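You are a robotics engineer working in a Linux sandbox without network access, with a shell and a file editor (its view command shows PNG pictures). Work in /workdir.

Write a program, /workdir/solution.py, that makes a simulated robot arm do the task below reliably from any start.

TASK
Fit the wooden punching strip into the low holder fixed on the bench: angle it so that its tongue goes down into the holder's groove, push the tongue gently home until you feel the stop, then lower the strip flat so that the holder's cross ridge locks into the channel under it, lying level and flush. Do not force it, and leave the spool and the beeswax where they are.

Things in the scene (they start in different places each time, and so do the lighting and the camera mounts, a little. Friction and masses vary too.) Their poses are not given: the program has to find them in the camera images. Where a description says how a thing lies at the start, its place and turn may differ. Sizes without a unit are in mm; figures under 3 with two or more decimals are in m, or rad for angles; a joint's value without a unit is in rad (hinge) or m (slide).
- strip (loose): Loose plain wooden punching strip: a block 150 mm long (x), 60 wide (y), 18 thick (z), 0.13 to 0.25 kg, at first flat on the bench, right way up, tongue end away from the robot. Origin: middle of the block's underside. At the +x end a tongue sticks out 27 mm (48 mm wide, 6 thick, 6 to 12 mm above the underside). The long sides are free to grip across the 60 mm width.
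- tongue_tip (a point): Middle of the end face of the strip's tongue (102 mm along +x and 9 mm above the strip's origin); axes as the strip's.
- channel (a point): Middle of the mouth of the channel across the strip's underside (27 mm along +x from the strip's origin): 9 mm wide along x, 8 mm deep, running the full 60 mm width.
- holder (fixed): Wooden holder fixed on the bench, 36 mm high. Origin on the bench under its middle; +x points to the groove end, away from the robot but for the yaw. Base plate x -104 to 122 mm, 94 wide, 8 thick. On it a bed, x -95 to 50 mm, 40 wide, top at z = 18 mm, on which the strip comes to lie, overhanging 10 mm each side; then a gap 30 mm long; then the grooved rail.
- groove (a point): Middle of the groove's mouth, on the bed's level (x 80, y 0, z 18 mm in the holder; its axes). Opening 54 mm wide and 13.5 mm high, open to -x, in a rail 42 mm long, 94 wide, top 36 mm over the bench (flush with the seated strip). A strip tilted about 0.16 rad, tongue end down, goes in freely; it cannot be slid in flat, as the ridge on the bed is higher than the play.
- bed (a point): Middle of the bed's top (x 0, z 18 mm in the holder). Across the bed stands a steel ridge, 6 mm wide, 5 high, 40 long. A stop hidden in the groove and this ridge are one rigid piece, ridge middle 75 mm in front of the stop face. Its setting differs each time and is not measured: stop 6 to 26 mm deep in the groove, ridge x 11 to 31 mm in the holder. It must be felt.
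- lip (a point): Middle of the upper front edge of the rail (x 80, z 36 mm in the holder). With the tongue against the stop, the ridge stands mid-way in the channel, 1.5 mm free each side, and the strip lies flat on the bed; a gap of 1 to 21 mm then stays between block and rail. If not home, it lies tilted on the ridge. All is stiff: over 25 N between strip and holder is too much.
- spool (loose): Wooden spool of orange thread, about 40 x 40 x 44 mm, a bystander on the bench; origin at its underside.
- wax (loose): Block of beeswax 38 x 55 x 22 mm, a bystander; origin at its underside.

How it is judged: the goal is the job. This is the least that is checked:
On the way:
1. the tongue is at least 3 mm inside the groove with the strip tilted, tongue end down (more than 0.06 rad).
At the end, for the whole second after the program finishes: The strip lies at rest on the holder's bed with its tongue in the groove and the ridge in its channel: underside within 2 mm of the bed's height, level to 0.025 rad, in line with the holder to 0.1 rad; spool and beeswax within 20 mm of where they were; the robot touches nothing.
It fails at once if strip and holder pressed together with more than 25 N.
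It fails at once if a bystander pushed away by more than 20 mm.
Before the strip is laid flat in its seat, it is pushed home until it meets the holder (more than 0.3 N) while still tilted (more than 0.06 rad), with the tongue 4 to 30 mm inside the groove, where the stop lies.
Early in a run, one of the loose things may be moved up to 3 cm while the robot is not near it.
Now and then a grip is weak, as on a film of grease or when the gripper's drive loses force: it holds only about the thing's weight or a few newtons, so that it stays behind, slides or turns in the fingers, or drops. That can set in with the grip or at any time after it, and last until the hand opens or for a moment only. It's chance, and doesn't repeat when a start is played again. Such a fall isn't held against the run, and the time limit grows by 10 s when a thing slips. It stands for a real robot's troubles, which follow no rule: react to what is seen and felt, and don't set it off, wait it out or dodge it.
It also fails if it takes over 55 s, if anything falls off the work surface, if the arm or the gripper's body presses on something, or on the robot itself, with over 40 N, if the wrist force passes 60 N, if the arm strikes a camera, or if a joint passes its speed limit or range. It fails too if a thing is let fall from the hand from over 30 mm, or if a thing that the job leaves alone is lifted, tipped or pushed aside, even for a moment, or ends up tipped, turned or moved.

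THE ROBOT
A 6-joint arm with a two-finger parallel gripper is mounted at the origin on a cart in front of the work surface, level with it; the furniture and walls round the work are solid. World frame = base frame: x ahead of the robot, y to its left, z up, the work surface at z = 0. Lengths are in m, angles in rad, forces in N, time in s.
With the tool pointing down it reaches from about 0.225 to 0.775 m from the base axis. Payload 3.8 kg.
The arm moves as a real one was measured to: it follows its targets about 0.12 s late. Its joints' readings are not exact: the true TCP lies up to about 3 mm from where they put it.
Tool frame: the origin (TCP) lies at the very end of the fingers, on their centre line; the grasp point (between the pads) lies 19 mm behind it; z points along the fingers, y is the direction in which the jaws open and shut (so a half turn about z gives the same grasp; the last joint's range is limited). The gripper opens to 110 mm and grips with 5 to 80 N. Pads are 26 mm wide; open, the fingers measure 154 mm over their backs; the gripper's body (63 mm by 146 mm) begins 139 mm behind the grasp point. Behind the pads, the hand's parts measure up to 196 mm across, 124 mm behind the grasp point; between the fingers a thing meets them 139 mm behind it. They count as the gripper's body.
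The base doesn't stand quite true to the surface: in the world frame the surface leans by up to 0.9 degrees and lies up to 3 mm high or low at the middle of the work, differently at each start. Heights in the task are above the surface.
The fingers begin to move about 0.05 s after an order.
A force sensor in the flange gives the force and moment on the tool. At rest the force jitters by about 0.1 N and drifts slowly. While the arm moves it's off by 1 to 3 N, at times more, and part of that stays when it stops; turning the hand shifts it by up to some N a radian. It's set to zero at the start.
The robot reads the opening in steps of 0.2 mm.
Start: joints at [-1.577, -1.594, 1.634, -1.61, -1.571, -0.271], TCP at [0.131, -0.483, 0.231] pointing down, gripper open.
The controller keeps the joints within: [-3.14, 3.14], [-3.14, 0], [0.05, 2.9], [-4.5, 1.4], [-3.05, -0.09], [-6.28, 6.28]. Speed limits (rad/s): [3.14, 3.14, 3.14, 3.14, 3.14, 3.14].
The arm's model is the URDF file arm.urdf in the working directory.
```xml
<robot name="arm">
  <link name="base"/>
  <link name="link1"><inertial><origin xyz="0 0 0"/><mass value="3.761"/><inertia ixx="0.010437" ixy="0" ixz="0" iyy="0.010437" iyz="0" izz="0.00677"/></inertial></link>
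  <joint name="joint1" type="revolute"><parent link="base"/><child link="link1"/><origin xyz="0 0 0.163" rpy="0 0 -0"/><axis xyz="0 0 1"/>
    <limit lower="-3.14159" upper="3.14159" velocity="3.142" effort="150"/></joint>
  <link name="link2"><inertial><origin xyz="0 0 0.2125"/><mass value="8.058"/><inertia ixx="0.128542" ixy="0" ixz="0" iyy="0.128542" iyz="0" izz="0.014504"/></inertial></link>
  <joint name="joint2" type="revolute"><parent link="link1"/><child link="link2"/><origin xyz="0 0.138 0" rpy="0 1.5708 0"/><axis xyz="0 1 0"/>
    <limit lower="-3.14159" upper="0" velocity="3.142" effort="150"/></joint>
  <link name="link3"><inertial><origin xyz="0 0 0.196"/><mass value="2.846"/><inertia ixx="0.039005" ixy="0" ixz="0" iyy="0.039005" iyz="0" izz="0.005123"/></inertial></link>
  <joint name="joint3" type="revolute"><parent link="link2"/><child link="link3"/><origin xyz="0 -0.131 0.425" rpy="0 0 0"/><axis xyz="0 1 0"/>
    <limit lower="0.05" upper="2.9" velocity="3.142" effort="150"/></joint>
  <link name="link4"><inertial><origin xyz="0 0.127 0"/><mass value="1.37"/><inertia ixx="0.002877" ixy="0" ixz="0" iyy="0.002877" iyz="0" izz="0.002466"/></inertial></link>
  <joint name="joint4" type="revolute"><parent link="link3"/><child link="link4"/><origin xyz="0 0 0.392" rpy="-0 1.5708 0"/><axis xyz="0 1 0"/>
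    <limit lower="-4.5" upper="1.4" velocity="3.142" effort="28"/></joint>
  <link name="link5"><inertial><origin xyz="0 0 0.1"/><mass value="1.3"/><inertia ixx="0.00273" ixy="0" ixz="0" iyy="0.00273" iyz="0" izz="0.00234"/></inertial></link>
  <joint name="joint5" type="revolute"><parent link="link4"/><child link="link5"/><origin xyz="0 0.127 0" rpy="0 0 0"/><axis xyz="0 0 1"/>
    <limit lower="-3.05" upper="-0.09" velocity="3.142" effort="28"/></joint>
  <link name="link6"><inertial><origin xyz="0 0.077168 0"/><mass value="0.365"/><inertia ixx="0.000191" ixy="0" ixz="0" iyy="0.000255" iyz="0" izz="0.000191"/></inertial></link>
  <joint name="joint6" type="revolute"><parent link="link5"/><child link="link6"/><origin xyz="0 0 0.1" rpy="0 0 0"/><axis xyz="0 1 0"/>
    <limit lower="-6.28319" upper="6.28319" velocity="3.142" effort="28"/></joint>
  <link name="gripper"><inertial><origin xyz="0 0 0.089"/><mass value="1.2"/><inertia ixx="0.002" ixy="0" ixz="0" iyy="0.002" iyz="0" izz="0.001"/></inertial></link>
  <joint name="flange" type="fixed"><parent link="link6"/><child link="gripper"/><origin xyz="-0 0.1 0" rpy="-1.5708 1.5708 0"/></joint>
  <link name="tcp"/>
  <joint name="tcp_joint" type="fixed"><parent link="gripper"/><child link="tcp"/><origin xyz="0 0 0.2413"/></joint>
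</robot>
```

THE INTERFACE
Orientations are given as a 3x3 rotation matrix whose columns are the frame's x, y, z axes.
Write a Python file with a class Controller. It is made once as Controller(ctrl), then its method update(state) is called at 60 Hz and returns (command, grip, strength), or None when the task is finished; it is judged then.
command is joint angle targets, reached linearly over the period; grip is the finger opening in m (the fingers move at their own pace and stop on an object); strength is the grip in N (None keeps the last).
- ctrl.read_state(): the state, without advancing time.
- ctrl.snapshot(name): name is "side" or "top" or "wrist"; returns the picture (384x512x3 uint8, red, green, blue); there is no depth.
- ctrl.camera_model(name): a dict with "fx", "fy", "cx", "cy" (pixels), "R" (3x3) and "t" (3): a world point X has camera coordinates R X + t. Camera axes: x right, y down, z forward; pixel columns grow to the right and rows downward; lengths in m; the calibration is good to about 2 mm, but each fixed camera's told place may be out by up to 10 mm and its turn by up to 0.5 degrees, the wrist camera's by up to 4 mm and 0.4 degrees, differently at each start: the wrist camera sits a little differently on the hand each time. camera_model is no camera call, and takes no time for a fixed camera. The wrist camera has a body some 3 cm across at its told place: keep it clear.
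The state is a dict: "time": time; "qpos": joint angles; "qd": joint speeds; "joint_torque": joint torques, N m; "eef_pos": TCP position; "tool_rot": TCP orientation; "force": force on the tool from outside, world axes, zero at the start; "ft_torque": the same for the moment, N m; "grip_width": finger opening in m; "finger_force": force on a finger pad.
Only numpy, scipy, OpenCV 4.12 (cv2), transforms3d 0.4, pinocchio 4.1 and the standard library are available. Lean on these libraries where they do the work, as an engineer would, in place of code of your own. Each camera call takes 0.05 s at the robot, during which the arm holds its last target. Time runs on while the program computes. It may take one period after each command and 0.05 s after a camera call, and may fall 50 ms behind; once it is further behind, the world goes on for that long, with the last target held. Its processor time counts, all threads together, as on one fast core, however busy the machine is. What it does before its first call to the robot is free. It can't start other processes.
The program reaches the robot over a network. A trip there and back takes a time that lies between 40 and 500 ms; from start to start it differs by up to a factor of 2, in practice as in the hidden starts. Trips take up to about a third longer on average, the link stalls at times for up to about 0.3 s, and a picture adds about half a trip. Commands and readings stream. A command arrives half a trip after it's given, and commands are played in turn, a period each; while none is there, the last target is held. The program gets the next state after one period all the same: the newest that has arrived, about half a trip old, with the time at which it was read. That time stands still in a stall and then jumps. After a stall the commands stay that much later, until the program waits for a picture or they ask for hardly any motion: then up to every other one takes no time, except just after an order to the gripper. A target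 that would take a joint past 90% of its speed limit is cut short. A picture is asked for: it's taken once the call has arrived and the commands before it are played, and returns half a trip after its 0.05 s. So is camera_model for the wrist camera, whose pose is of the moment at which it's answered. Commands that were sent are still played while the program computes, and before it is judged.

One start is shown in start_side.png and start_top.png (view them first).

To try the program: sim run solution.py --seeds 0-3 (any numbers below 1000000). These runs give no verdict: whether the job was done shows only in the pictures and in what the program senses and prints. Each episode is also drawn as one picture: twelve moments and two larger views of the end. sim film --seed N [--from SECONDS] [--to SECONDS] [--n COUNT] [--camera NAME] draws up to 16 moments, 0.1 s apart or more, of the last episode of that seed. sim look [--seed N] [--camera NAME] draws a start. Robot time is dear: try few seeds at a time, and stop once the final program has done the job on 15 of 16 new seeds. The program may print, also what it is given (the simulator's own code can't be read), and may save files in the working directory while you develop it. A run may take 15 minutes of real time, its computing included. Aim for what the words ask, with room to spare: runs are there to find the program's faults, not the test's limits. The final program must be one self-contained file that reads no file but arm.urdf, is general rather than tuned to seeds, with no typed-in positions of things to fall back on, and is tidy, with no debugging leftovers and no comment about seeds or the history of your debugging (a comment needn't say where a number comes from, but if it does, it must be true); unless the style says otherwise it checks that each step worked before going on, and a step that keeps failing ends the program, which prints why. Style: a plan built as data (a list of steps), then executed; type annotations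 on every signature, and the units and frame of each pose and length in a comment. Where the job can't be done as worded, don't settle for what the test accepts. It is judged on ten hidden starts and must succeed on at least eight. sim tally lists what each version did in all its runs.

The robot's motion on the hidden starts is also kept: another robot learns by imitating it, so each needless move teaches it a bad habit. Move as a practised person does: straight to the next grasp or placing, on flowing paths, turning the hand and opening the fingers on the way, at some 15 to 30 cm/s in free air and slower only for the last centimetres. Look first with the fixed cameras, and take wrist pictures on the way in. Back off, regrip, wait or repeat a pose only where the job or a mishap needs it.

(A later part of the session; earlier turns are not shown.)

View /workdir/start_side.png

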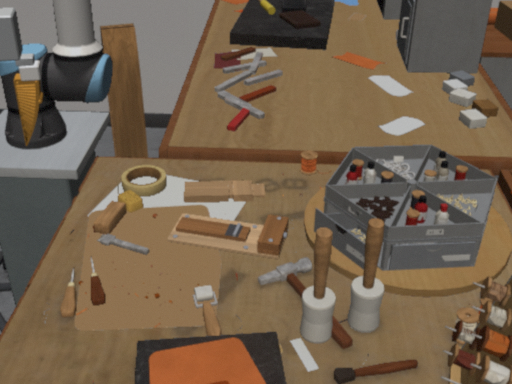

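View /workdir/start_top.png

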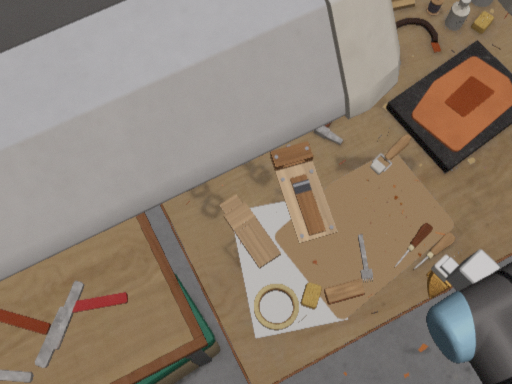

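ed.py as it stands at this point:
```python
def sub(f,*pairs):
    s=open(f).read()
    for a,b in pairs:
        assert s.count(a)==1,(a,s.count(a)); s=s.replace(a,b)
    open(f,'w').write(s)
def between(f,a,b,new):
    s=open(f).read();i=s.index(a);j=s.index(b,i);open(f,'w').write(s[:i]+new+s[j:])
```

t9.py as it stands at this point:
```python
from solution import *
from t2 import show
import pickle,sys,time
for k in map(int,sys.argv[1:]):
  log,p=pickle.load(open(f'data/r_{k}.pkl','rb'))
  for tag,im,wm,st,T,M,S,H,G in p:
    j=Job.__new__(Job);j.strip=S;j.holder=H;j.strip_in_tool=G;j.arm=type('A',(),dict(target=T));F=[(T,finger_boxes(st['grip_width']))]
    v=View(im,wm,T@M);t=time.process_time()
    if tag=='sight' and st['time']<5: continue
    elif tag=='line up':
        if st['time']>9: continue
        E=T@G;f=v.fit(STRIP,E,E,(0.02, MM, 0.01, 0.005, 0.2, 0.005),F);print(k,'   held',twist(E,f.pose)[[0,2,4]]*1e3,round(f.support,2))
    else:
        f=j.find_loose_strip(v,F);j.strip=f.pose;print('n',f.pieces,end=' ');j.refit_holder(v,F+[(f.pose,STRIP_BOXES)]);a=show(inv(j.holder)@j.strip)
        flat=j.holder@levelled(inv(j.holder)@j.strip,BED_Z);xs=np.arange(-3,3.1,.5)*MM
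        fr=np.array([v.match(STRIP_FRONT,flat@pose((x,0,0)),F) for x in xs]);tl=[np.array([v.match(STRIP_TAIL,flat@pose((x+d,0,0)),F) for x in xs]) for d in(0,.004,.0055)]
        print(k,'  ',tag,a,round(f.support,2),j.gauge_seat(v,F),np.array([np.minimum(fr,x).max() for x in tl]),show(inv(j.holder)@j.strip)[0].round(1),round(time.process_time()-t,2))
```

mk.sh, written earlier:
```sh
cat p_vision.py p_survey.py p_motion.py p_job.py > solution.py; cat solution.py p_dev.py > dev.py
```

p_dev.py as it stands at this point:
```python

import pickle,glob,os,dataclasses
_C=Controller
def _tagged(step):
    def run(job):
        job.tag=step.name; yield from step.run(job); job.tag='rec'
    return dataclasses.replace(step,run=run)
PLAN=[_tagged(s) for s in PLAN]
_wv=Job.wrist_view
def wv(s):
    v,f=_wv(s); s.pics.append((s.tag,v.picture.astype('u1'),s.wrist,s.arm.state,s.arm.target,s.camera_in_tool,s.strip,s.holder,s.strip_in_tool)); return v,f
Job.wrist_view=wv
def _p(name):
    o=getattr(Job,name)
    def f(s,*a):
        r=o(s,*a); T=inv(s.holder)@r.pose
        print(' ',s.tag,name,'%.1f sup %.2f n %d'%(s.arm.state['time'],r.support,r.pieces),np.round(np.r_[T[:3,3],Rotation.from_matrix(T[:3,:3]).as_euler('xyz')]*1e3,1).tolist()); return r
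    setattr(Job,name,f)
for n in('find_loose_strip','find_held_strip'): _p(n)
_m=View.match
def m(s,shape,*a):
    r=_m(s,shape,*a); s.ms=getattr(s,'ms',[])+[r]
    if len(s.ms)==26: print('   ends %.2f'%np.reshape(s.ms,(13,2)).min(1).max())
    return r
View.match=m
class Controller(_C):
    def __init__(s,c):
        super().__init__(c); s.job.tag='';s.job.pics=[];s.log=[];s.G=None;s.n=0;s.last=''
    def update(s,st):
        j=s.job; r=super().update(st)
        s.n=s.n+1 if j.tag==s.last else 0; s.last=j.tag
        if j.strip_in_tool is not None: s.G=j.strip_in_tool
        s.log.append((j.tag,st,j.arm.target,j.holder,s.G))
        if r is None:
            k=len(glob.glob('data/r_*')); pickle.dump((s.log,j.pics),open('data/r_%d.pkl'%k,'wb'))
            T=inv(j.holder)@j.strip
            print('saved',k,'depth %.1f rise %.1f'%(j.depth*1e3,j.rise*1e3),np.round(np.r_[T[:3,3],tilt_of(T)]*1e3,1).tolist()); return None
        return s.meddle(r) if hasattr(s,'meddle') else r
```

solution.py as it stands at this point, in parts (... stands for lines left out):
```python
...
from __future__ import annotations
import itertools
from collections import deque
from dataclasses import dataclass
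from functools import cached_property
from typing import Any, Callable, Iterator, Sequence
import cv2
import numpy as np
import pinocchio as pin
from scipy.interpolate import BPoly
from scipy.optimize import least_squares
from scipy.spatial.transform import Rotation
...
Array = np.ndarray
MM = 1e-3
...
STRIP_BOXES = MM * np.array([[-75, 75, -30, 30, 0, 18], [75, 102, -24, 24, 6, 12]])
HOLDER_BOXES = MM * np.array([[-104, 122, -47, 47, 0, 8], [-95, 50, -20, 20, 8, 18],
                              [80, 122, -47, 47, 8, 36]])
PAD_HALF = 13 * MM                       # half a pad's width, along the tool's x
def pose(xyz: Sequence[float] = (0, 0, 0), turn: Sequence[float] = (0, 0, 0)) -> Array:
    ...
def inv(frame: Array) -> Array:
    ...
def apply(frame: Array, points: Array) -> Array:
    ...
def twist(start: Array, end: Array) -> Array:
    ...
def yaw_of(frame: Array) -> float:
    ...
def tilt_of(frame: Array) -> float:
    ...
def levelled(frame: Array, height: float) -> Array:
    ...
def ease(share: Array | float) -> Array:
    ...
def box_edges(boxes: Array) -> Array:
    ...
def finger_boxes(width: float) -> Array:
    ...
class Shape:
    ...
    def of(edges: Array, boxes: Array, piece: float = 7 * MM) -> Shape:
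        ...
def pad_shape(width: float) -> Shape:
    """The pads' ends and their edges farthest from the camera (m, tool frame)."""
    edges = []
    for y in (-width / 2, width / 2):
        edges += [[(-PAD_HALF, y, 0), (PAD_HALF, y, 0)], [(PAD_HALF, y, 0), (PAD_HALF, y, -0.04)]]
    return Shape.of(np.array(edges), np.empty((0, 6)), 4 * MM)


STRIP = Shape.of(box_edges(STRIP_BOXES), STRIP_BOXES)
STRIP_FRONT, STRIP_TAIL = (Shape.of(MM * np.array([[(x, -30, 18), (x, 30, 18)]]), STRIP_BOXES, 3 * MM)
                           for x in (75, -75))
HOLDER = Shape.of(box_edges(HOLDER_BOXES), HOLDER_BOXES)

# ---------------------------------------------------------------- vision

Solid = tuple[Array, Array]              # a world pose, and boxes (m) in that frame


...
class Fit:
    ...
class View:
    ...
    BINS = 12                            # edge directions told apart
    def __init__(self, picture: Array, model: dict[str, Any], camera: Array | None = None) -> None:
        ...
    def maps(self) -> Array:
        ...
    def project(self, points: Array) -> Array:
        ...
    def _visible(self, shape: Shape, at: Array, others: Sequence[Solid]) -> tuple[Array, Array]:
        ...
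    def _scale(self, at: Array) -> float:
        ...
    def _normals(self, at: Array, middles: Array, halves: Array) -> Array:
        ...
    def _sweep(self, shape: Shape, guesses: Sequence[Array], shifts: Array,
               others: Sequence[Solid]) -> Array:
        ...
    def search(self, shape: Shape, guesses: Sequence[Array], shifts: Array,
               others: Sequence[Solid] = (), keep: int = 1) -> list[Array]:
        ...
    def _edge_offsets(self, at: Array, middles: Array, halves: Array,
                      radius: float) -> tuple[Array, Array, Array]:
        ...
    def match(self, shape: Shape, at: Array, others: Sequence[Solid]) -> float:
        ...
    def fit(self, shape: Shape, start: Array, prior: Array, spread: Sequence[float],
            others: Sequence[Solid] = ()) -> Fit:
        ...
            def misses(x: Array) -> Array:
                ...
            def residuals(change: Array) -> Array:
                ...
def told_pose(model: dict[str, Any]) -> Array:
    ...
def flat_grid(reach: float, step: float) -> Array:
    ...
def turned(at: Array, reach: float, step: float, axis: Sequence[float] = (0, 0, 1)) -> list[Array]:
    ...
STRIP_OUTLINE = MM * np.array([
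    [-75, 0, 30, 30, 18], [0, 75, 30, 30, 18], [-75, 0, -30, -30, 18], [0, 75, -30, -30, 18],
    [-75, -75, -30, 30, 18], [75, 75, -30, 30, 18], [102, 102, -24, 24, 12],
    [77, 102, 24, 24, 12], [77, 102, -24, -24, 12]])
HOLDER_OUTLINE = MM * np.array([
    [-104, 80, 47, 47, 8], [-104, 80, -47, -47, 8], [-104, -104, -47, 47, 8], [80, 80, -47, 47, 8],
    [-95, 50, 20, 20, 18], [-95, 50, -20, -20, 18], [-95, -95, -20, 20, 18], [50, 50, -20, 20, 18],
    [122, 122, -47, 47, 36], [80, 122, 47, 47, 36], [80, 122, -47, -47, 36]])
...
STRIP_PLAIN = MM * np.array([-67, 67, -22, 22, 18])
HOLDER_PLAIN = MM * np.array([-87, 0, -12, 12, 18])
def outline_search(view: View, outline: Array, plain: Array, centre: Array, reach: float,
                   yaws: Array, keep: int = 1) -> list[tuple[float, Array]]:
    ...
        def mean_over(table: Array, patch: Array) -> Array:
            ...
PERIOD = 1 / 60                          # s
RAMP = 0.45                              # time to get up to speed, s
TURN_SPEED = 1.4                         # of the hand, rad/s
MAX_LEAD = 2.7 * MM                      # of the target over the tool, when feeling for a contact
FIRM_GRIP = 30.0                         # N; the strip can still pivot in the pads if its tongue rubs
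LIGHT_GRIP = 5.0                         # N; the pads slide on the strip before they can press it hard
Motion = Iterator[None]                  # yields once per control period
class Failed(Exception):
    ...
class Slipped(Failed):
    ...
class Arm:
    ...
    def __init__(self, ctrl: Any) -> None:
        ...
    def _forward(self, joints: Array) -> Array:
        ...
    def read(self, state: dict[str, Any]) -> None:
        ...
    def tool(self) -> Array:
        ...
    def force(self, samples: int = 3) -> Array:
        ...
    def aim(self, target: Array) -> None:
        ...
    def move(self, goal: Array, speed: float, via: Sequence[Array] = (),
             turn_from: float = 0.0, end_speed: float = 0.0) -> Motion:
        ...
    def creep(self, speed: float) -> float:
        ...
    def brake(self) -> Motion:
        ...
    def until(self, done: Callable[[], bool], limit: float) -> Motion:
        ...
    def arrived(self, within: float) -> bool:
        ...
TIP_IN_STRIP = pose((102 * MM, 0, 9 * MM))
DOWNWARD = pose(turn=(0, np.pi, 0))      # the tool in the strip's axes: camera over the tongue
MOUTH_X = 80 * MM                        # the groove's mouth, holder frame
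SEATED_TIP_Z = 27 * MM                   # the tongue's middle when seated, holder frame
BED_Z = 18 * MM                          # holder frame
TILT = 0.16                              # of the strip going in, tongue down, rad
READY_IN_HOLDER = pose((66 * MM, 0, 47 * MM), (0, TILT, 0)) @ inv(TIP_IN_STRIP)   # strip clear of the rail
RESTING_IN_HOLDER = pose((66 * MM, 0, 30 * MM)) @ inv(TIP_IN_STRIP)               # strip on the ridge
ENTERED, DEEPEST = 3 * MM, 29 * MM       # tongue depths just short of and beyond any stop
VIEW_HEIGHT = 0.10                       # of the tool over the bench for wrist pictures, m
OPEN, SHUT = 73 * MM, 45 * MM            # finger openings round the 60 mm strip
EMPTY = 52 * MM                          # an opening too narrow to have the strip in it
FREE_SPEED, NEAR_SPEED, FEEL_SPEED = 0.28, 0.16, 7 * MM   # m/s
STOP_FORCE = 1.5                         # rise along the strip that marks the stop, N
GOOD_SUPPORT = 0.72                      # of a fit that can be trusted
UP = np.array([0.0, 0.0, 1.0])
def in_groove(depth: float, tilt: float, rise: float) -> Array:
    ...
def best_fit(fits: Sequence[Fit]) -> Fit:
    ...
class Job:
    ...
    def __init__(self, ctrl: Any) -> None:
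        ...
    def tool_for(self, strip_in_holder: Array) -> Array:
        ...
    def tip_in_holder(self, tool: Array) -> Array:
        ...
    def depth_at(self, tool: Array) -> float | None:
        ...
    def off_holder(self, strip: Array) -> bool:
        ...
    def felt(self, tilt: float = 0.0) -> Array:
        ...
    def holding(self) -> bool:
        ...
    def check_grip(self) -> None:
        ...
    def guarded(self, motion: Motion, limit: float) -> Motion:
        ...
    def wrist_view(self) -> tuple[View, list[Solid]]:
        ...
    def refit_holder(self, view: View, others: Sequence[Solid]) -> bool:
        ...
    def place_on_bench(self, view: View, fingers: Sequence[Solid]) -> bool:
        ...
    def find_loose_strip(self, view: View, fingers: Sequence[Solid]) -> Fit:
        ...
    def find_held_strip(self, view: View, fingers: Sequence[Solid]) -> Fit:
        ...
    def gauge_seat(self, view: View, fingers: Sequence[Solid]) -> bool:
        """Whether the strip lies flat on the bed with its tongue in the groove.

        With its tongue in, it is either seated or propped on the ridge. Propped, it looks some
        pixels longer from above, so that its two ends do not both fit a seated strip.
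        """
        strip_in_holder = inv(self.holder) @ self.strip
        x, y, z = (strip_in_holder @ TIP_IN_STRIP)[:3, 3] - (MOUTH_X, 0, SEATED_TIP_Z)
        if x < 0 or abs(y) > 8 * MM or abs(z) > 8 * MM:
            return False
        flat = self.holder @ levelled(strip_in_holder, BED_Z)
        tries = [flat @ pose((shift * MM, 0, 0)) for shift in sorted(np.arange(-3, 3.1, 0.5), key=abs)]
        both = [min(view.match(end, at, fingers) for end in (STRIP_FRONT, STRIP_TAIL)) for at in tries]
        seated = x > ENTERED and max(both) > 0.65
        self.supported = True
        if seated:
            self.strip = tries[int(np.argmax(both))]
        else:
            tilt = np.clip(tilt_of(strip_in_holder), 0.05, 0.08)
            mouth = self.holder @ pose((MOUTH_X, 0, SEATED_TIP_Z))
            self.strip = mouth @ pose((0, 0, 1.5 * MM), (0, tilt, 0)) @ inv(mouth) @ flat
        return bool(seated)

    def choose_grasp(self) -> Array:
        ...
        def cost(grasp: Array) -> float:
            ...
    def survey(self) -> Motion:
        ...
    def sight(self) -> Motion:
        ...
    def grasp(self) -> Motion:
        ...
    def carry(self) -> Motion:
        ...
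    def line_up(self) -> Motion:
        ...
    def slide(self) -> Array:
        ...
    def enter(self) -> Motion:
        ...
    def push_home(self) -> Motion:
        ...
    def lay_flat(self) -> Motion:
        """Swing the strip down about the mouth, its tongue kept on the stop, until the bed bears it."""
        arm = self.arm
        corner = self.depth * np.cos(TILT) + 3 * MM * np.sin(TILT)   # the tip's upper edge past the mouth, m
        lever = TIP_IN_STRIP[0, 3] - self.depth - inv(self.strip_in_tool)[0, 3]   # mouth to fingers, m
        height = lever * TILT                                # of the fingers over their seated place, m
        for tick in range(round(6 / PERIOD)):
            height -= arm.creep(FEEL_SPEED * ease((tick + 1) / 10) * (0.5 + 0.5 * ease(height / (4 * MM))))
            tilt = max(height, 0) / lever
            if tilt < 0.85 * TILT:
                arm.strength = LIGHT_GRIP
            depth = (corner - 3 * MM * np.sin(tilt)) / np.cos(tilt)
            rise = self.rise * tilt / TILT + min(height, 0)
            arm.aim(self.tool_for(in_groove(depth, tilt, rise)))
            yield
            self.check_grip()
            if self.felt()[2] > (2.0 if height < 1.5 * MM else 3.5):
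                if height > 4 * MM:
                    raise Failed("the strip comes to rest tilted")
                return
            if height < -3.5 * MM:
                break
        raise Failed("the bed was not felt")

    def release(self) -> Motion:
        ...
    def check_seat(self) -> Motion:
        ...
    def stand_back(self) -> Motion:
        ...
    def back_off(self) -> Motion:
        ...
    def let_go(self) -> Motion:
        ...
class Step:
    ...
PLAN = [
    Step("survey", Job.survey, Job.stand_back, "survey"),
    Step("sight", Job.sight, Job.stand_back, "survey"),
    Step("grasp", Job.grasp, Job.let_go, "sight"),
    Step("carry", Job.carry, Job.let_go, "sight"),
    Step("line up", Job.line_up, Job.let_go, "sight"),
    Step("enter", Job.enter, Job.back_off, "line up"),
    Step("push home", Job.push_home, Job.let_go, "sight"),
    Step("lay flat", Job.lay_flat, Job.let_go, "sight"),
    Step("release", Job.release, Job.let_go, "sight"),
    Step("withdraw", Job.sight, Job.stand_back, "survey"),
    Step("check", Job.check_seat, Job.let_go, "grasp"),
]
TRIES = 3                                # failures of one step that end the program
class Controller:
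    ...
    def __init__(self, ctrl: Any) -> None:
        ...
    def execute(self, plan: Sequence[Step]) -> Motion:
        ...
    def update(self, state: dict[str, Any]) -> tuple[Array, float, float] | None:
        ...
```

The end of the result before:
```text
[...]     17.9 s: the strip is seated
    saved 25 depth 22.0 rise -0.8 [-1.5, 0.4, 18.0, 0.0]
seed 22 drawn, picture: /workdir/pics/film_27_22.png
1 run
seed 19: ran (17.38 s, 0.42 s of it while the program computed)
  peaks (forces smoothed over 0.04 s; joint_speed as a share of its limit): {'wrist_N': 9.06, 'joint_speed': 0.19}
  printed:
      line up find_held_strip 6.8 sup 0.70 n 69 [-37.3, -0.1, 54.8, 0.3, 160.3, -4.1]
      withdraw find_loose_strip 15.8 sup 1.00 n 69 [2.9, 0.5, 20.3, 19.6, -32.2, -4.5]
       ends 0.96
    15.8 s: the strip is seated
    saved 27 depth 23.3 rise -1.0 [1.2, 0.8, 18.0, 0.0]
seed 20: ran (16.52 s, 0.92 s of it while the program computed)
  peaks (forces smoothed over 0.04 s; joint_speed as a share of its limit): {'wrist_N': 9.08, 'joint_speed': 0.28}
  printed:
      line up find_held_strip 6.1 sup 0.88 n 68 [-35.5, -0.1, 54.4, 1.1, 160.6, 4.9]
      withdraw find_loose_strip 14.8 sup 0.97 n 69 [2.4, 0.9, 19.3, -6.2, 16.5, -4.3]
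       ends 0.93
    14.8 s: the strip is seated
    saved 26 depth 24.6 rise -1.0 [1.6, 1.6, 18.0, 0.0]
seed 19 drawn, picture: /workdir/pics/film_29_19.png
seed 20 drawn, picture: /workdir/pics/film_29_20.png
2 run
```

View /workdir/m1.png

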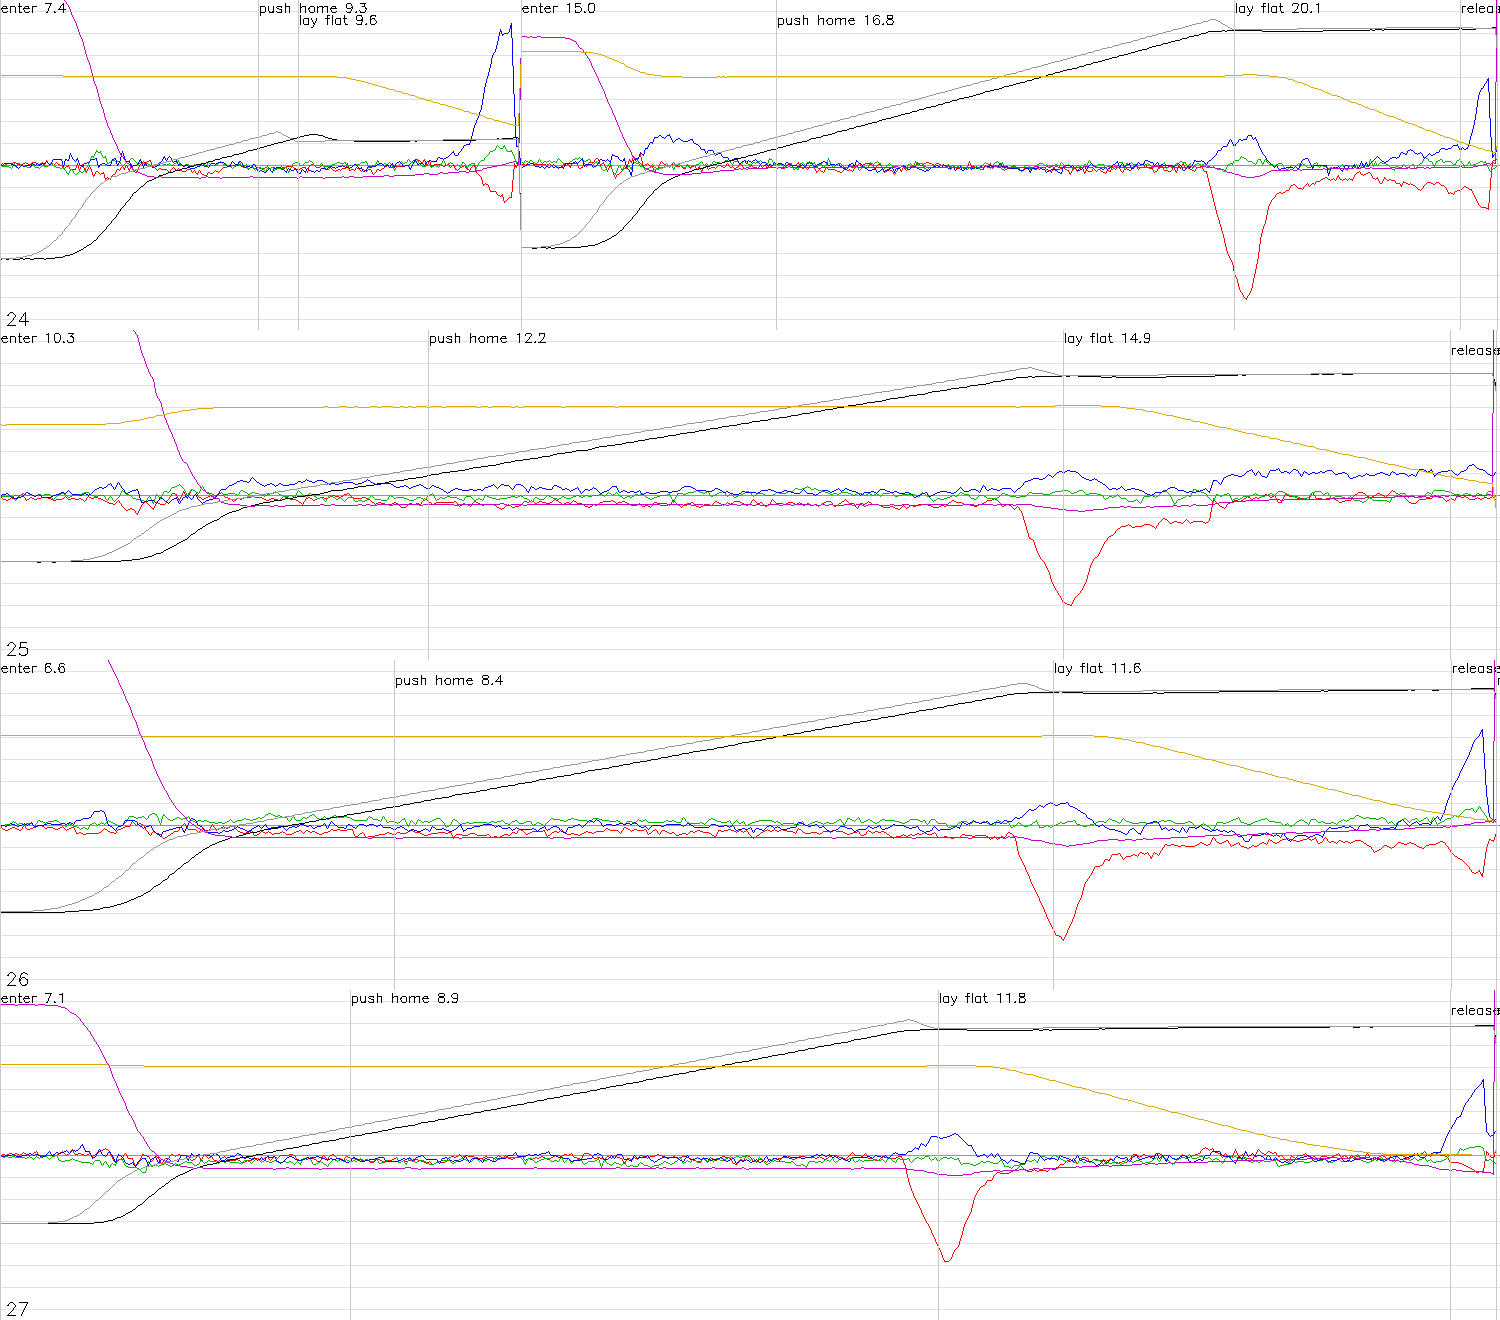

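```bash
cd /workdir; python3 - <<'E'
from ed import *
sub('p_vision.py',("HOLDER = Shape.of(","TONGUE_END = Shape.of(MM * np.array([[(102, -24, 12), (102, 24, 12)]]), STRIP_BOXES, 3 * MM)\nHOLDER = Shape.of("))
sub('p_job.py',("""        if x < 0 or abs(y) > 8 * MM or abs(z) > 8 * MM:
""","""        on_rail = z > 6 * MM and view.match(TONGUE_END, self.strip, fingers) > 0.6
        if not 0 < x < DEEPEST or abs(y) > 8 * MM or on_rail:
"""),("ease(height / (4 * MM))","ease(height / (12 * MM))"),("else 3.5)","else 3.2)"))
between('p_dev.py',"_m=View.match","class Controller(_C)","""_m=View.match
def m(s,shape,*a):
    r=_m(s,shape,*a)
    if shape is TONGUE_END: return r
    s.ms=getattr(s,'ms',[])+[r]
    if len(s.ms)==26: print('   ends %.2f'%np.reshape(s.ms,(13,2)).min(1).max())
    return r
View.match=m
""")
E
sh mk.sh; python3 t9.py 16 23 24 25| grep -v held; awk 'length>110{print FILENAME": "FNR": "length}' solution.py; wc -l solution.py; sed -n '/^# -* the job/,$p' solution.py
```

```text
n 70 16    sight [-17.09   0.16  27.52 -10.54  41.     2.8 ] 0.99 False [0.02 0.01 0.  ] -17.4 0.54
n 71 16    withdraw [-4.85  0.13 18.38  6.44 17.18  2.98] 0.97 True [0.98 0.04 0.03] -5.4 0.4
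n 70 23    sight [-14.39   0.22  27.23  -6.06  71.14   3.93] 0.99 False [0.03 0.02 0.02] -14.8 0.5
n 71 23    withdraw [ -2.74   0.48  18.74   5.47 -23.38  -3.64] 1.0 True [1.   0.02 0.01] -2.2 0.42
n 75 24    sight [-17.47   0.54  29.42  20.94  28.27   2.36] 0.91 False [0. 0. 0.] -17.8 0.44
n 60 24    withdraw [ 4.79  0.93 20.93  0.9  11.88  1.32] 1.0 True [0.98 0.02 0.01] 2.3 0.45
n 122 25    sight [ -29.81   73.18    2.96 -116.41   36.43   55.55] 0.98 False [0.05 0.39 0.49] -29.8 1.89
n 71 25    withdraw [ 0.04  0.45 19.43  2.22  7.54 11.78] 1.0 True [0.97 0.09 0.04] -1.5 0.38
solution.py: 803: 112
1005 solution.py
# ---------------------------------------------------------------- the job

TIP_IN_STRIP = pose((102 * MM, 0, 9 * MM))
DOWNWARD = pose(turn=(0, np.pi, 0))      # the tool in the strip's axes: camera over the tongue
MOUTH_X = 80 * MM                        # the groove's mouth, holder frame
SEATED_TIP_Z = 27 * MM                   # the tongue's middle when seated, holder frame
BED_Z = 18 * MM                          # holder frame
TILT = 0.16                              # of the strip going in, tongue down, rad
READY_IN_HOLDER = pose((66 * MM, 0, 47 * MM), (0, TILT, 0)) @ inv(TIP_IN_STRIP)   # strip clear of the rail
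RESTING_IN_HOLDER = pose((66 * MM, 0, 30 * MM)) @ inv(TIP_IN_STRIP)               # strip on the ridge
ENTERED, DEEPEST = 3 * MM, 29 * MM       # tongue depths just short of and beyond any stop
VIEW_HEIGHT = 0.10                       # of the tool over the bench for wrist pictures, m
OPEN, SHUT = 73 * MM, 45 * MM            # finger openings round the 60 mm strip
EMPTY = 52 * MM                          # an opening too narrow to have the strip in it
FREE_SPEED, NEAR_SPEED, FEEL_SPEED = 0.28, 0.16, 7 * MM   # m/s
STOP_FORCE = 1.5                         # rise along the strip that marks the stop, N
GOOD_SUPPORT = 0.72                      # of a fit that can be trusted
UP = np.array([0.0, 0.0, 1.0])


def in_groove(depth: float, tilt: float, rise: float) -> Array:
    """The strip's pose (holder frame) with its tongue `depth` (m, along the strip) past the mouth.

    At any tilt (rad) the tongue crosses the mouth at its seated height plus `rise` (m).
    """
    return pose((MOUTH_X, 0, SEATED_TIP_Z + rise), (0, tilt, 0)) @ pose((depth, 0, 0)) @ inv(TIP_IN_STRIP)


def best_fit(fits: Sequence[Fit]) -> Fit:
    """The fit that explains the picture best: well supported, and by many edges."""
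    return max(fits, key=lambda fit: fit.support * np.sqrt(fit.pieces))


class Job:
    """What is known of the scene, and the steps of the job as motions."""

    def __init__(self, ctrl: Any) -> None:
        self.ctrl = ctrl
        self.arm = Arm(ctrl)
        self.parked = self.arm.target                        # tool pose clear of the top view, world
        self.wrist = ctrl.camera_model("wrist")
        self.camera_in_tool = inv(self.arm.tool) @ told_pose(self.wrist)
        self.calibrated = False
        self.holder = np.eye(4)                              # world
        self.strip = np.eye(4)                               # world, where it was last known to lie
        self.false_leads: list[Array] = []                   # world points (m) without the strip
        self.strip_in_tool: Array | None = None              # while it is held
        self.supported = False                               # its pose was fitted to a known support
        self.held_width = 0.0                                # m; shrinks as it slides to the soft fingertips
        self.home = False                                    # the stop was felt in the latest grip
        self.done = False
        self.depth = 0.0                                     # commanded, as in `in_groove`, m
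        self.rise = -1.0 * MM                                # likewise; there is more play below than above
        self.unloaded = np.zeros(3)                          # force reading free of contact, N, world axes

    # ------------------------------------------------------------ sensing

    def tool_for(self, strip_in_holder: Array) -> Array:
        """The tool pose (world) that brings the held strip to a pose in the holder."""
        return self.holder @ strip_in_holder @ inv(self.strip_in_tool)

    def tip_in_holder(self, tool: Array) -> Array:
        """The held strip's tongue tip (holder frame) at a tool pose (world)."""
        return inv(self.holder) @ tool @ self.strip_in_tool @ TIP_IN_STRIP

    def depth_at(self, tool: Array) -> float | None:
        """The tongue's depth (m, along the strip) at a tool pose (world); None if not in the groove."""
        tip = self.tip_in_holder(tool)
        x, y, z = tip[:3, 3] - (MOUTH_X, 0, SEATED_TIP_Z)
        inside = -MM < x < DEEPEST + 3 * MM and abs(y) < 8 * MM and abs(z) < 8 * MM
        return float(x / tip[0, 0]) if inside else None

    def off_holder(self, strip: Array) -> bool:
        """Whether the strip at a world pose is clear of the holder, seen from above."""
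        points = apply(inv(self.holder) @ strip, STRIP.middles)[:, :2]
        plate = HOLDER_BOXES[0]
        return not np.any(np.all((points > plate[[0, 2]]) & (points < plate[[1, 3]]), axis=1))

    def felt(self, tilt: float = 0.0) -> Array:
        """Contact force on the strip (N) in the holder's axes, tipped by `tilt` (rad)."""
        return (self.holder @ pose(turn=(0, tilt, 0)))[:3, :3].T @ (self.arm.force() - self.unloaded)

    def holding(self) -> bool:
        """Whether the strip is between the closed fingers."""
        return self.strip_in_tool is not None and self.arm.state["grip_width"] >= EMPTY

    def check_grip(self) -> None:
        """Note where the strip is while the pads press on it; raise once they close on nothing."""
        if self.arm.state["grip_width"] < EMPTY:
            raise Slipped("the strip has left the fingers")
        if self.arm.state["finger_force"] > 1.0:
            self.strip = self.arm.tool @ self.strip_in_tool

    def guarded(self, motion: Motion, limit: float) -> Motion:
        """Run a motion, giving up if the strip is lost or the force changes by `limit` (N)."""
        before = self.arm.force(6)
        for _ in motion:
            yield
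            if self.strip_in_tool is not None:
                self.check_grip()
            if np.linalg.norm(self.arm.force() - before) > limit:
                raise Failed("something is in the way")

    def wrist_view(self) -> tuple[View, list[Solid]]:
        """A wrist picture taken at rest, and the fingers that hide part of it."""
        tool, width = self.arm.target, self.arm.state["grip_width"]
        view = View(self.ctrl.snapshot("wrist"), self.wrist, tool @ self.camera_in_tool)
        if not self.calibrated:
            pads = pad_shape(width)
            start = view.search(pads, [tool], flat_grid(7 * MM, 0.7 * MM))[0]
            fit = view.fit(pads, start, tool, [2 * MM] * 3 + [0.003] * 3)
            if fit.support > GOOD_SUPPORT:
                self.camera_in_tool, self.calibrated = inv(fit.pose) @ view.camera, True
                view.camera = tool @ self.camera_in_tool
        return view, [(tool, finger_boxes(width))]

    def refit_holder(self, view: View, others: Sequence[Solid]) -> bool:
        """Update the holder's pose if the picture shows enough of it."""
        start = view.search(HOLDER, turned(self.holder, 0.075, 0.025), flat_grid(0.03, 2 * MM), others)[0]
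        fit = view.fit(HOLDER, start, self.holder, (0.02, 0.02, 4 * MM, 0.005, 0.005, 0.05), others)
        seen = fit.support > GOOD_SUPPORT and fit.pieces >= 35
        if seen:
            self.holder = fit.pose
        return seen

    def place_on_bench(self, view: View, fingers: Sequence[Solid]) -> bool:
        """Update the strip's pose if it is seen flat on the bench near its last known pose."""
        if not self.off_holder(self.strip):
            return False
        guesses = turned(levelled(self.strip, 0), 0.24, 0.03)
        start = view.search(STRIP, guesses, flat_grid(0.055, 2 * MM), fingers)[0]
        fit = view.fit(STRIP, start, start, (0.01, 0.01, 4 * MM, 0.006, 0.006, 0.1), fingers)
        seen = fit.support > GOOD_SUPPORT and self.off_holder(fit.pose)
        if seen:
            self.strip = fit.pose
        return seen

    def find_loose_strip(self, view: View, fingers: Sequence[Solid]) -> Fit:
        """The strip wherever it came to rest near its last known pose, level or propped up."""
        others = [*fingers, (self.holder, HOLDER_BOXES[2:])]
        spread = (0.02, 0.02, 0.01, 0.05, 0.1, 0.2)
        floor = self.holder[2, 3]
        as_left = view.fit(STRIP, self.strip, self.strip, spread, others)
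        if as_left.support > 0.88 and as_left.pieces >= 55:
            return as_left
        fits = [as_left]
        for height in (0, 0.02):
            guesses = turned(levelled(self.strip, floor + height), 0.7, 0.05)
            for lead in view.search(STRIP, guesses, flat_grid(0.08, 3 * MM), fingers, keep=2):
                leaning = [lead @ pose(turn=turn) for turn in
                           itertools.product((-0.25, 0, 0.25), (-0.16, 0, 0.16), (-0.04, 0, 0.04))]
                ray = (view.camera - lead)[:3, 3] / (view.camera - lead)[2, 3]
                shifts = np.vstack([flat_grid(8 * MM, 2 * MM) + ray * k * 6 * MM for k in range(-1, 3)])
                start = view.search(STRIP, leaning, shifts, fingers)[0]
                fit = view.fit(STRIP, start, start, spread, others)
                fits.append(view.fit(STRIP, fit.pose, fit.pose, spread, others))
        return best_fit(fits)

    def find_held_strip(self, view: View, fingers: Sequence[Solid]) -> Fit:
        """The strip in the fingers: as it was picked up, unless it is seen to have slid or turned."""
        expected = self.arm.target @ self.strip_in_tool
        others = [*fingers, (self.holder, HOLDER_BOXES[2:])]
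        spread = (0.02, MM, 0.01, 0.005, 0.2, 0.005)
        free = view.fit(STRIP, expected, expected, spread, others)
        if free.support < 0.85:
            slides = [(x * MM, 0, z * MM) for x in range(-24, 25, 2) for z in range(-12, 4, 3)]
            start = view.search(STRIP, turned(expected, 0.48, 0.04, (0, 1, 0)),
                                slides @ expected[:3, :3].T, others)[0]
            free = best_fit([free, view.fit(STRIP, start, expected, spread, others)])
        slide, _, lift, _, turn, _ = twist(expected, free.pose)
        # Against the pale holder the strip looks a little wider, and so nearer, than it is.
        if not self.supported or abs(slide) > 2 * MM or not -2 * MM < lift < 5 * MM or abs(turn) > 0.04:
            return free
        return view.fit(STRIP, free.pose, expected, (2 * MM, MM, 0.2 * MM, 0.003, 0.002, 0.005), others)

    def gauge_seat(self, view: View, fingers: Sequence[Solid]) -> bool:
        """Whether the strip lies flat on the bed with its tongue in the groove.

        With its tongue in, it is either seated or propped on the ridge. Propped, it looks some
        pixels longer from above, so that its two ends do not both fit a seated strip.
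        """
        strip_in_holder = inv(self.holder) @ self.strip
        x, y, z = (strip_in_holder @ TIP_IN_STRIP)[:3, 3] - (MOUTH_X, 0, SEATED_TIP_Z)
        on_rail = z > 6 * MM and view.match(TONGUE_END, self.strip, fingers) > 0.6
        if not 0 < x < DEEPEST or abs(y) > 8 * MM or on_rail:
            return False
        flat = self.holder @ levelled(strip_in_holder, BED_Z)
        tries = [flat @ pose((shift * MM, 0, 0)) for shift in sorted(np.arange(-3, 3.1, 0.5), key=abs)]
        both = [min(view.match(end, at, fingers) for end in (STRIP_FRONT, STRIP_TAIL)) for at in tries]
        seated = x > ENTERED and max(both) > 0.65
        self.supported = True
        if seated:
            self.strip = tries[int(np.argmax(both))]
        else:
            tilt = np.clip(tilt_of(strip_in_holder), 0.05, 0.08)
            mouth = self.holder @ pose((MOUTH_X, 0, SEATED_TIP_Z))
            self.strip = mouth @ pose((0, 0, 1.5 * MM), (0, tilt, 0)) @ inv(mouth) @ flat
        return bool(seated)

    def choose_grasp(self) -> Array:
        """The tool's pose in the strip: deep and near its middle, with room for the fingertips."""
        tips = np.array([point for box in finger_boxes(OPEN)[:4] for point in
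                         itertools.product(*(np.linspace(*ends, 4) for ends in box.reshape(3, 2)))])
        floor = apply(self.strip, box_edges(STRIP_BOXES[:1]).reshape(-1, 3))[:, 2].min()
        if not self.supported:
            floor = max(floor, self.holder[2, 3] + MM)

        def cost(grasp: Array) -> float:
            points = apply(self.strip @ grasp, tips)
            local = apply(inv(self.holder), points)[:, None]
            inside = np.minimum(local - HOLDER_BOXES[:, 0::2], HOLDER_BOXES[:, 1::2] - local).min(axis=2)
            overlap = max(inside.max(), floor - points[:, 2].min()) + 2 * MM
            return 30 * max(overlap, 0) + abs(grasp[0, 3] - 3 * MM) + 4 * grasp[2, 3]

        return min((pose((x * MM, 0, z * MM)) @ DOWNWARD
                    for x in (3, -9, 15, -21, 27, -33) for z in (4, 6, 8, 10)), key=cost)

    # ------------------------------------------------------------ steps

    def survey(self) -> Motion:
        """Find the holder and the strip roughly with the top camera."""
        view = View(self.ctrl.snapshot("top"), self.ctrl.camera_model("top"))
        eye, axis = view.camera[:3, 3], view.camera[:3, 2]
        score, self.holder = outline_search(view, HOLDER_OUTLINE, HOLDER_PLAIN, eye - axis * eye[2] / axis[2],
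                                            0.3, np.arange(-8, 9) * 0.06)[0]
        if score < 0.5:
            raise Failed("the top camera does not show the holder")
        turns = 26 if self.false_leads else 13
        for _, lead in outline_search(view, STRIP_OUTLINE, STRIP_PLAIN, self.holder[:3, 3], 0.3,
                                      np.arange(-turns, turns + 1) * 0.06, keep=8):
            beside = np.any(np.abs(apply(inv(self.holder), lead[:3, 3])[:2]) > (0.17, 0.07))
            if beside and all(np.linalg.norm(lead[:2, 3] - p[:2]) > 0.04 for p in self.false_leads):
                self.strip = lead
                yield
                return
        raise Failed("the top camera does not show the strip")

    def sight(self) -> Motion:
        """Go over the strip and measure it, and the holder if in view, with the wrist camera."""
        arm = self.arm
        goal = levelled(self.strip, VIEW_HEIGHT) @ DOWNWARD
        below = goal[2, 3] - arm.target[2, 3]
        if below > 0:
            yield from arm.move(goal, NEAR_SPEED, [arm.target[:3, 3] - arm.target[:3, 2] * below], 0.2)
        else:
            yield from arm.move(goal, FREE_SPEED)
        yield from arm.until(lambda: arm.arrived(1.5 * MM), 1.0)
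        view, fingers = self.wrist_view()
        self.supported = self.place_on_bench(view, fingers)
        if not self.supported:
            fit = self.find_loose_strip(view, fingers)
            if fit.support < GOOD_SUPPORT:
                self.false_leads.append(self.strip[:3, 3])
                raise Failed("the wrist camera does not show the strip")
            self.strip = fit.pose
            self.supported = self.place_on_bench(view, fingers)
        self.refit_holder(view, [*fingers, (self.strip, STRIP_BOXES)])
        self.done = self.gauge_seat(view, fingers) and self.home

    def grasp(self) -> Motion:
        """Come down round the strip and close the fingers on its long sides."""
        arm = self.arm
        goal = self.strip @ self.choose_grasp()
        arm.opening, arm.strength = OPEN, FIRM_GRIP
        yield from self.guarded(arm.move(goal, NEAR_SPEED, [goal[:3, 3] - goal[:3, 2] * 0.05] * 2), 12.0)
        self.home = False
        for _ in range(2):
            yield from arm.until(lambda: arm.arrived(4 * MM) and arm.state["grip_width"] > OPEN - 3 * MM, 1.0)
            arm.opening = SHUT
            yield from arm.until(lambda: arm.state["finger_force"] > 0.7 * FIRM_GRIP, 0.7)
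            if arm.state["finger_force"] > 0.7 * FIRM_GRIP and 54 * MM < arm.state["grip_width"] < 63 * MM:
                self.strip_in_tool = inv(goal) @ self.strip
                return
            arm.opening = OPEN
        raise Failed("the fingers get no firm hold of the strip")

    def carry(self) -> Motion:
        """Bring the strip, tilted, before the groove; if its tongue is already in, just tilt it."""
        arm = self.arm
        depth = self.depth_at(arm.target)
        if depth is None:
            goal = self.tool_for(READY_IN_HOLDER)
            over = [np.r_[arm.target[:2, 3], self.holder[2, 3] + height] for height in (0.064, 0.082)]
            motion = arm.move(goal, 0.22, [*over, goal[:3, 3] + 0.015 * UP], turn_from=0.15)
            yield from self.guarded(motion, 20.0)
        else:
            goal = self.tool_for(in_groove(depth - 0.3 * MM, TILT, self.rise))
            yield from self.guarded(arm.move(goal, 2 * FEEL_SPEED), 10.0)

    def line_up(self) -> Motion:
        """Measure the held strip against the holder in one wrist picture."""
        arm = self.arm
        yield from self.guarded(arm.until(lambda: arm.arrived(0.8 * MM), 1.0), 20.0)
        self.held_width = arm.state["grip_width"]
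        view, fingers = self.wrist_view()
        fit = self.find_held_strip(view, fingers)
        if fit.support < 0.6:
            raise Slipped("the strip is not where it was in the fingers")
        self.strip_in_tool = inv(arm.target) @ fit.pose
        holder_seen = self.refit_holder(view, [*fingers, (fit.pose, STRIP_BOXES)])
        yield
        self.unloaded = arm.force(6)
        tool_in_strip = inv(self.strip_in_tool)
        if tool_in_strip[2, 3] > 13 * MM or abs(tilt_of(tool_in_strip)) > 0.2:
            raise Slipped("the strip has slid or turned too far in the fingers")
        if arm.state["finger_force"] < 0.4 * FIRM_GRIP:
            raise Slipped("the gripper has lost its force")
        if not holder_seen:
            raise Failed("the wrist camera does not show the holder")
        depth = self.depth_at(arm.target)
        if depth is not None:
            yield from self.guarded(arm.move(self.tool_for(in_groove(depth, TILT, self.rise)), FEEL_SPEED), 8.0)

    def slide(self) -> Array:
        """Move the tongue on for one period, giving way to rubbing; the force (N, strip's axes)."""
        state = self.arm.state
        if abs(state["grip_width"] - self.held_width) > 0.6 * MM or state["finger_force"] < 0.5 * FIRM_GRIP:
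            raise Slipped("the strip has shifted in the fingers")
        force = self.felt(TILT)
        rub = np.sign(force[2]) * np.clip(abs(force[2]) - 0.8, 0, 3)
        self.rise = float(np.clip(self.rise + 0.8 * MM * rub * PERIOD, -3 * MM, 3 * MM))
        self.depth += FEEL_SPEED * PERIOD if self.depth < ENTERED else self.arm.creep(FEEL_SPEED)
        self.arm.aim(self.tool_for(in_groove(self.depth, TILT, self.rise)))
        return force

    def enter(self) -> Motion:
        """Lead the tongue down into the groove's mouth."""
        arm = self.arm
        depth = self.depth_at(arm.target)
        if depth is None:
            self.depth = -1.5 * MM
            goal, behind = (self.tool_for(in_groove(d, TILT, self.rise)) for d in (self.depth, -0.013))
            yield from self.guarded(arm.move(goal, 0.06, [behind[:3, 3]], end_speed=FEEL_SPEED), 6.0)
        else:
            self.depth = depth
        while self.depth < ENTERED + 2 * MM:
            along, sideways, across = self.slide()
            if -along > 3.0 + 0.6 * abs(across) or np.hypot(sideways, across) > 8.0:
                raise Failed("the tongue catches at the groove's mouth")
            yield

    def push_home(self) -> Motion:
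        """Slide the tongue in until the stop pushes back."""
        resistance = [0.0] * 20                              # N, one per period
        while self.depth < DEEPEST:
            along, sideways, across = self.slide()
            resistance.append(-along)
            rubbing = 0.6 * np.hypot(sideways, across)
            if -along > STOP_FORCE + rubbing + np.clip(np.median(resistance[-45:-8]), -3, 3):
                depth = self.depth_at(self.arm.tool)
                if depth is None or depth < ENTERED:
                    raise Failed("the tongue is held up before the stop")
                self.home = True
                for self.depth in np.linspace(self.depth, min(depth + 0.3 * MM, self.depth), 9)[1:]:
                    self.arm.aim(self.tool_for(in_groove(self.depth, TILT, self.rise)))
                    yield
                return
            if rubbing > 5.0 or len(resistance) > 10 / PERIOD:
                raise Failed("the strip jams on its way in")
            yield
        raise Failed("no stop was felt")

    def lay_flat(self) -> Motion:
        """Swing the strip down about the mouth, its tongue kept on the stop, until the bed bears it."""
        arm = self.arm
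        corner = self.depth * np.cos(TILT) + 3 * MM * np.sin(TILT)   # the tip's upper edge past the mouth, m
        lever = TIP_IN_STRIP[0, 3] - self.depth - inv(self.strip_in_tool)[0, 3]   # mouth to fingers, m
        height = lever * TILT                                # of the fingers over their seated place, m
        for tick in range(round(6 / PERIOD)):
            height -= arm.creep(FEEL_SPEED * ease((tick + 1) / 10) * (0.5 + 0.5 * ease(height / (12 * MM))))
            tilt = max(height, 0) / lever
            if tilt < 0.85 * TILT:
                arm.strength = LIGHT_GRIP
            depth = (corner - 3 * MM * np.sin(tilt)) / np.cos(tilt)
            rise = self.rise * tilt / TILT + min(height, 0)
            arm.aim(self.tool_for(in_groove(depth, tilt, rise)))
            yield
            self.check_grip()
            if self.felt()[2] > (2.0 if height < 1.5 * MM else 3.2):
                if height > 4 * MM:
                    raise Failed("the strip comes to rest tilted")
                return
            if height < -3.5 * MM:
                break
        raise Failed("the bed was not felt")

    def release(self) -> Motion:
        """Take the pressure off and open the fingers."""
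        arm = self.arm
        if self.holding():
            self.strip = arm.tool @ self.strip_in_tool
        self.strip_in_tool = None
        arm.opening = OPEN
        if arm.arrived(MAX_LEAD + MM):
            yield from arm.move(arm.tool, 3 * FEEL_SPEED)
        yield from arm.until(lambda: arm.state["grip_width"] > OPEN - 6 * MM, 1.5)
        if arm.state["grip_width"] <= OPEN - 6 * MM:
            raise Failed("the fingers do not open")

    def check_seat(self) -> Motion:
        """Confirm from the last picture that the strip lies level on the bed."""
        if not self.done:
            raise Failed("the strip does not lie flat in its seat")
        yield

    # ------------------------------------------------------------ recoveries

    def stand_back(self) -> Motion:
        """Take the arm out of the top camera's view."""
        yield from self.arm.move(self.parked, FREE_SPEED)

    def back_off(self) -> Motion:
        """Draw the tongue back from the mouth; aim higher next time if it rubbed below, else lower."""
        along, _, across = self.felt(TILT)
        self.rise += 1.3 * MM if across > abs(along) else -2 * MM
        back = self.arm.target[:3, 3] - 0.014 * self.holder[:3, 0]
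        yield from self.arm.move(self.tool_for(READY_IN_HOLDER), 0.06, [back])

    def let_go(self) -> Motion:
        """If the strip is still held, lower it until something bears it; then open the fingers."""
        arm = self.arm
        if self.holding():
            start, depth = arm.target, self.depth_at(arm.tool)
            tip = self.tip_in_holder(arm.tool)
            if depth is not None:
                goal = self.tool_for(in_groove(depth, min(tilt_of(tip), 0.06), 0))
            else:
                self.unloaded = arm.force(6)
                over_bed = np.linalg.norm((tip - RESTING_IN_HOLDER @ TIP_IN_STRIP)[:2, 3]) < 0.03
                lowest = apply(tip @ inv(TIP_IN_STRIP), STRIP.middles)[:, 2].min()
                goal = self.tool_for(RESTING_IN_HOLDER) if over_bed else pose(-UP * lowest) @ start
            step, way = twist(start, goal), 0.0
            length = max(np.linalg.norm(step[:3]), 0.1 * np.linalg.norm(step[3:]))
            for _ in range(round(9 / PERIOD)):
                if way >= length or self.felt()[2] > 1.2 or not self.holding():
                    break
                if length - way < 12 * MM:
                    arm.strength = LIGHT_GRIP
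                way += arm.creep(FEEL_SPEED)
                arm.aim(start @ pose(*np.split(step * way / length, 2)))
                yield
        yield from self.release()


# ---------------------------------------------------------------- the plan

@dataclass(frozen=True)
class Step:
    """One step, and on its failure the way out and the step to go on from."""
    name: str
    run: Callable[[Job], Motion]
    recover: Callable[[Job], Motion]
    resume: str


PLAN = [
    Step("survey", Job.survey, Job.stand_back, "survey"),
    Step("sight", Job.sight, Job.stand_back, "survey"),
    Step("grasp", Job.grasp, Job.let_go, "sight"),
    Step("carry", Job.carry, Job.let_go, "sight"),
    Step("line up", Job.line_up, Job.let_go, "sight"),
    Step("enter", Job.enter, Job.back_off, "line up"),
    Step("push home", Job.push_home, Job.let_go, "sight"),
    Step("lay flat", Job.lay_flat, Job.let_go, "sight"),
    Step("release", Job.release, Job.let_go, "sight"),
    Step("withdraw", Job.sight, Job.stand_back, "survey"),
    Step("check", Job.check_seat, Job.let_go, "grasp"),
]
TRIES = 3                                # failures of one step that end the program


class Controller:
    """Executes the plan, one control period per call."""

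    def __init__(self, ctrl: Any) -> None:
        self.job = Job(ctrl)
        self.motion = self.execute(PLAN)

    def execute(self, plan: Sequence[Step]) -> Motion:
        """Run the steps in turn until the strip is seen seated or a step keeps failing."""
        job, names = self.job, [step.name for step in plan]
        failures = dict.fromkeys(names, 0)
        index = 0
        while not job.done:
            step = plan[index]
            try:
                yield from step.run(job)
                index += 1
            except Failed as failure:
                failures[step.name] += 1
                print(f"{job.arm.state['time']:.1f} s, {step.name}: {failure}")
                slipped = isinstance(failure, Slipped)
                last = failures[step.name] >= TRIES
                try:
                    yield from job.arm.brake()
                    yield from (Job.let_go if slipped or last else step.recover)(job)
                except Failed as second:
                    print(f"giving up: no way out after '{step.name}': {second}")
                    return
                if last:
                    print(f"giving up: '{step.name}' failed {TRIES} times")
                    return
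                index = names.index("sight" if slipped else step.resume)
        print(f"{job.arm.state['time']:.1f} s: the strip is seated")

    def update(self, state: dict[str, Any]) -> tuple[Array, float, float] | None:
        """Joint targets (rad), finger opening (m) and grip (N), or None when finished."""
        arm = self.job.arm
        arm.read(state)
        try:
            next(self.motion)
        except StopIteration:
            return None
        return arm.joints, arm.opening, arm.strength
```

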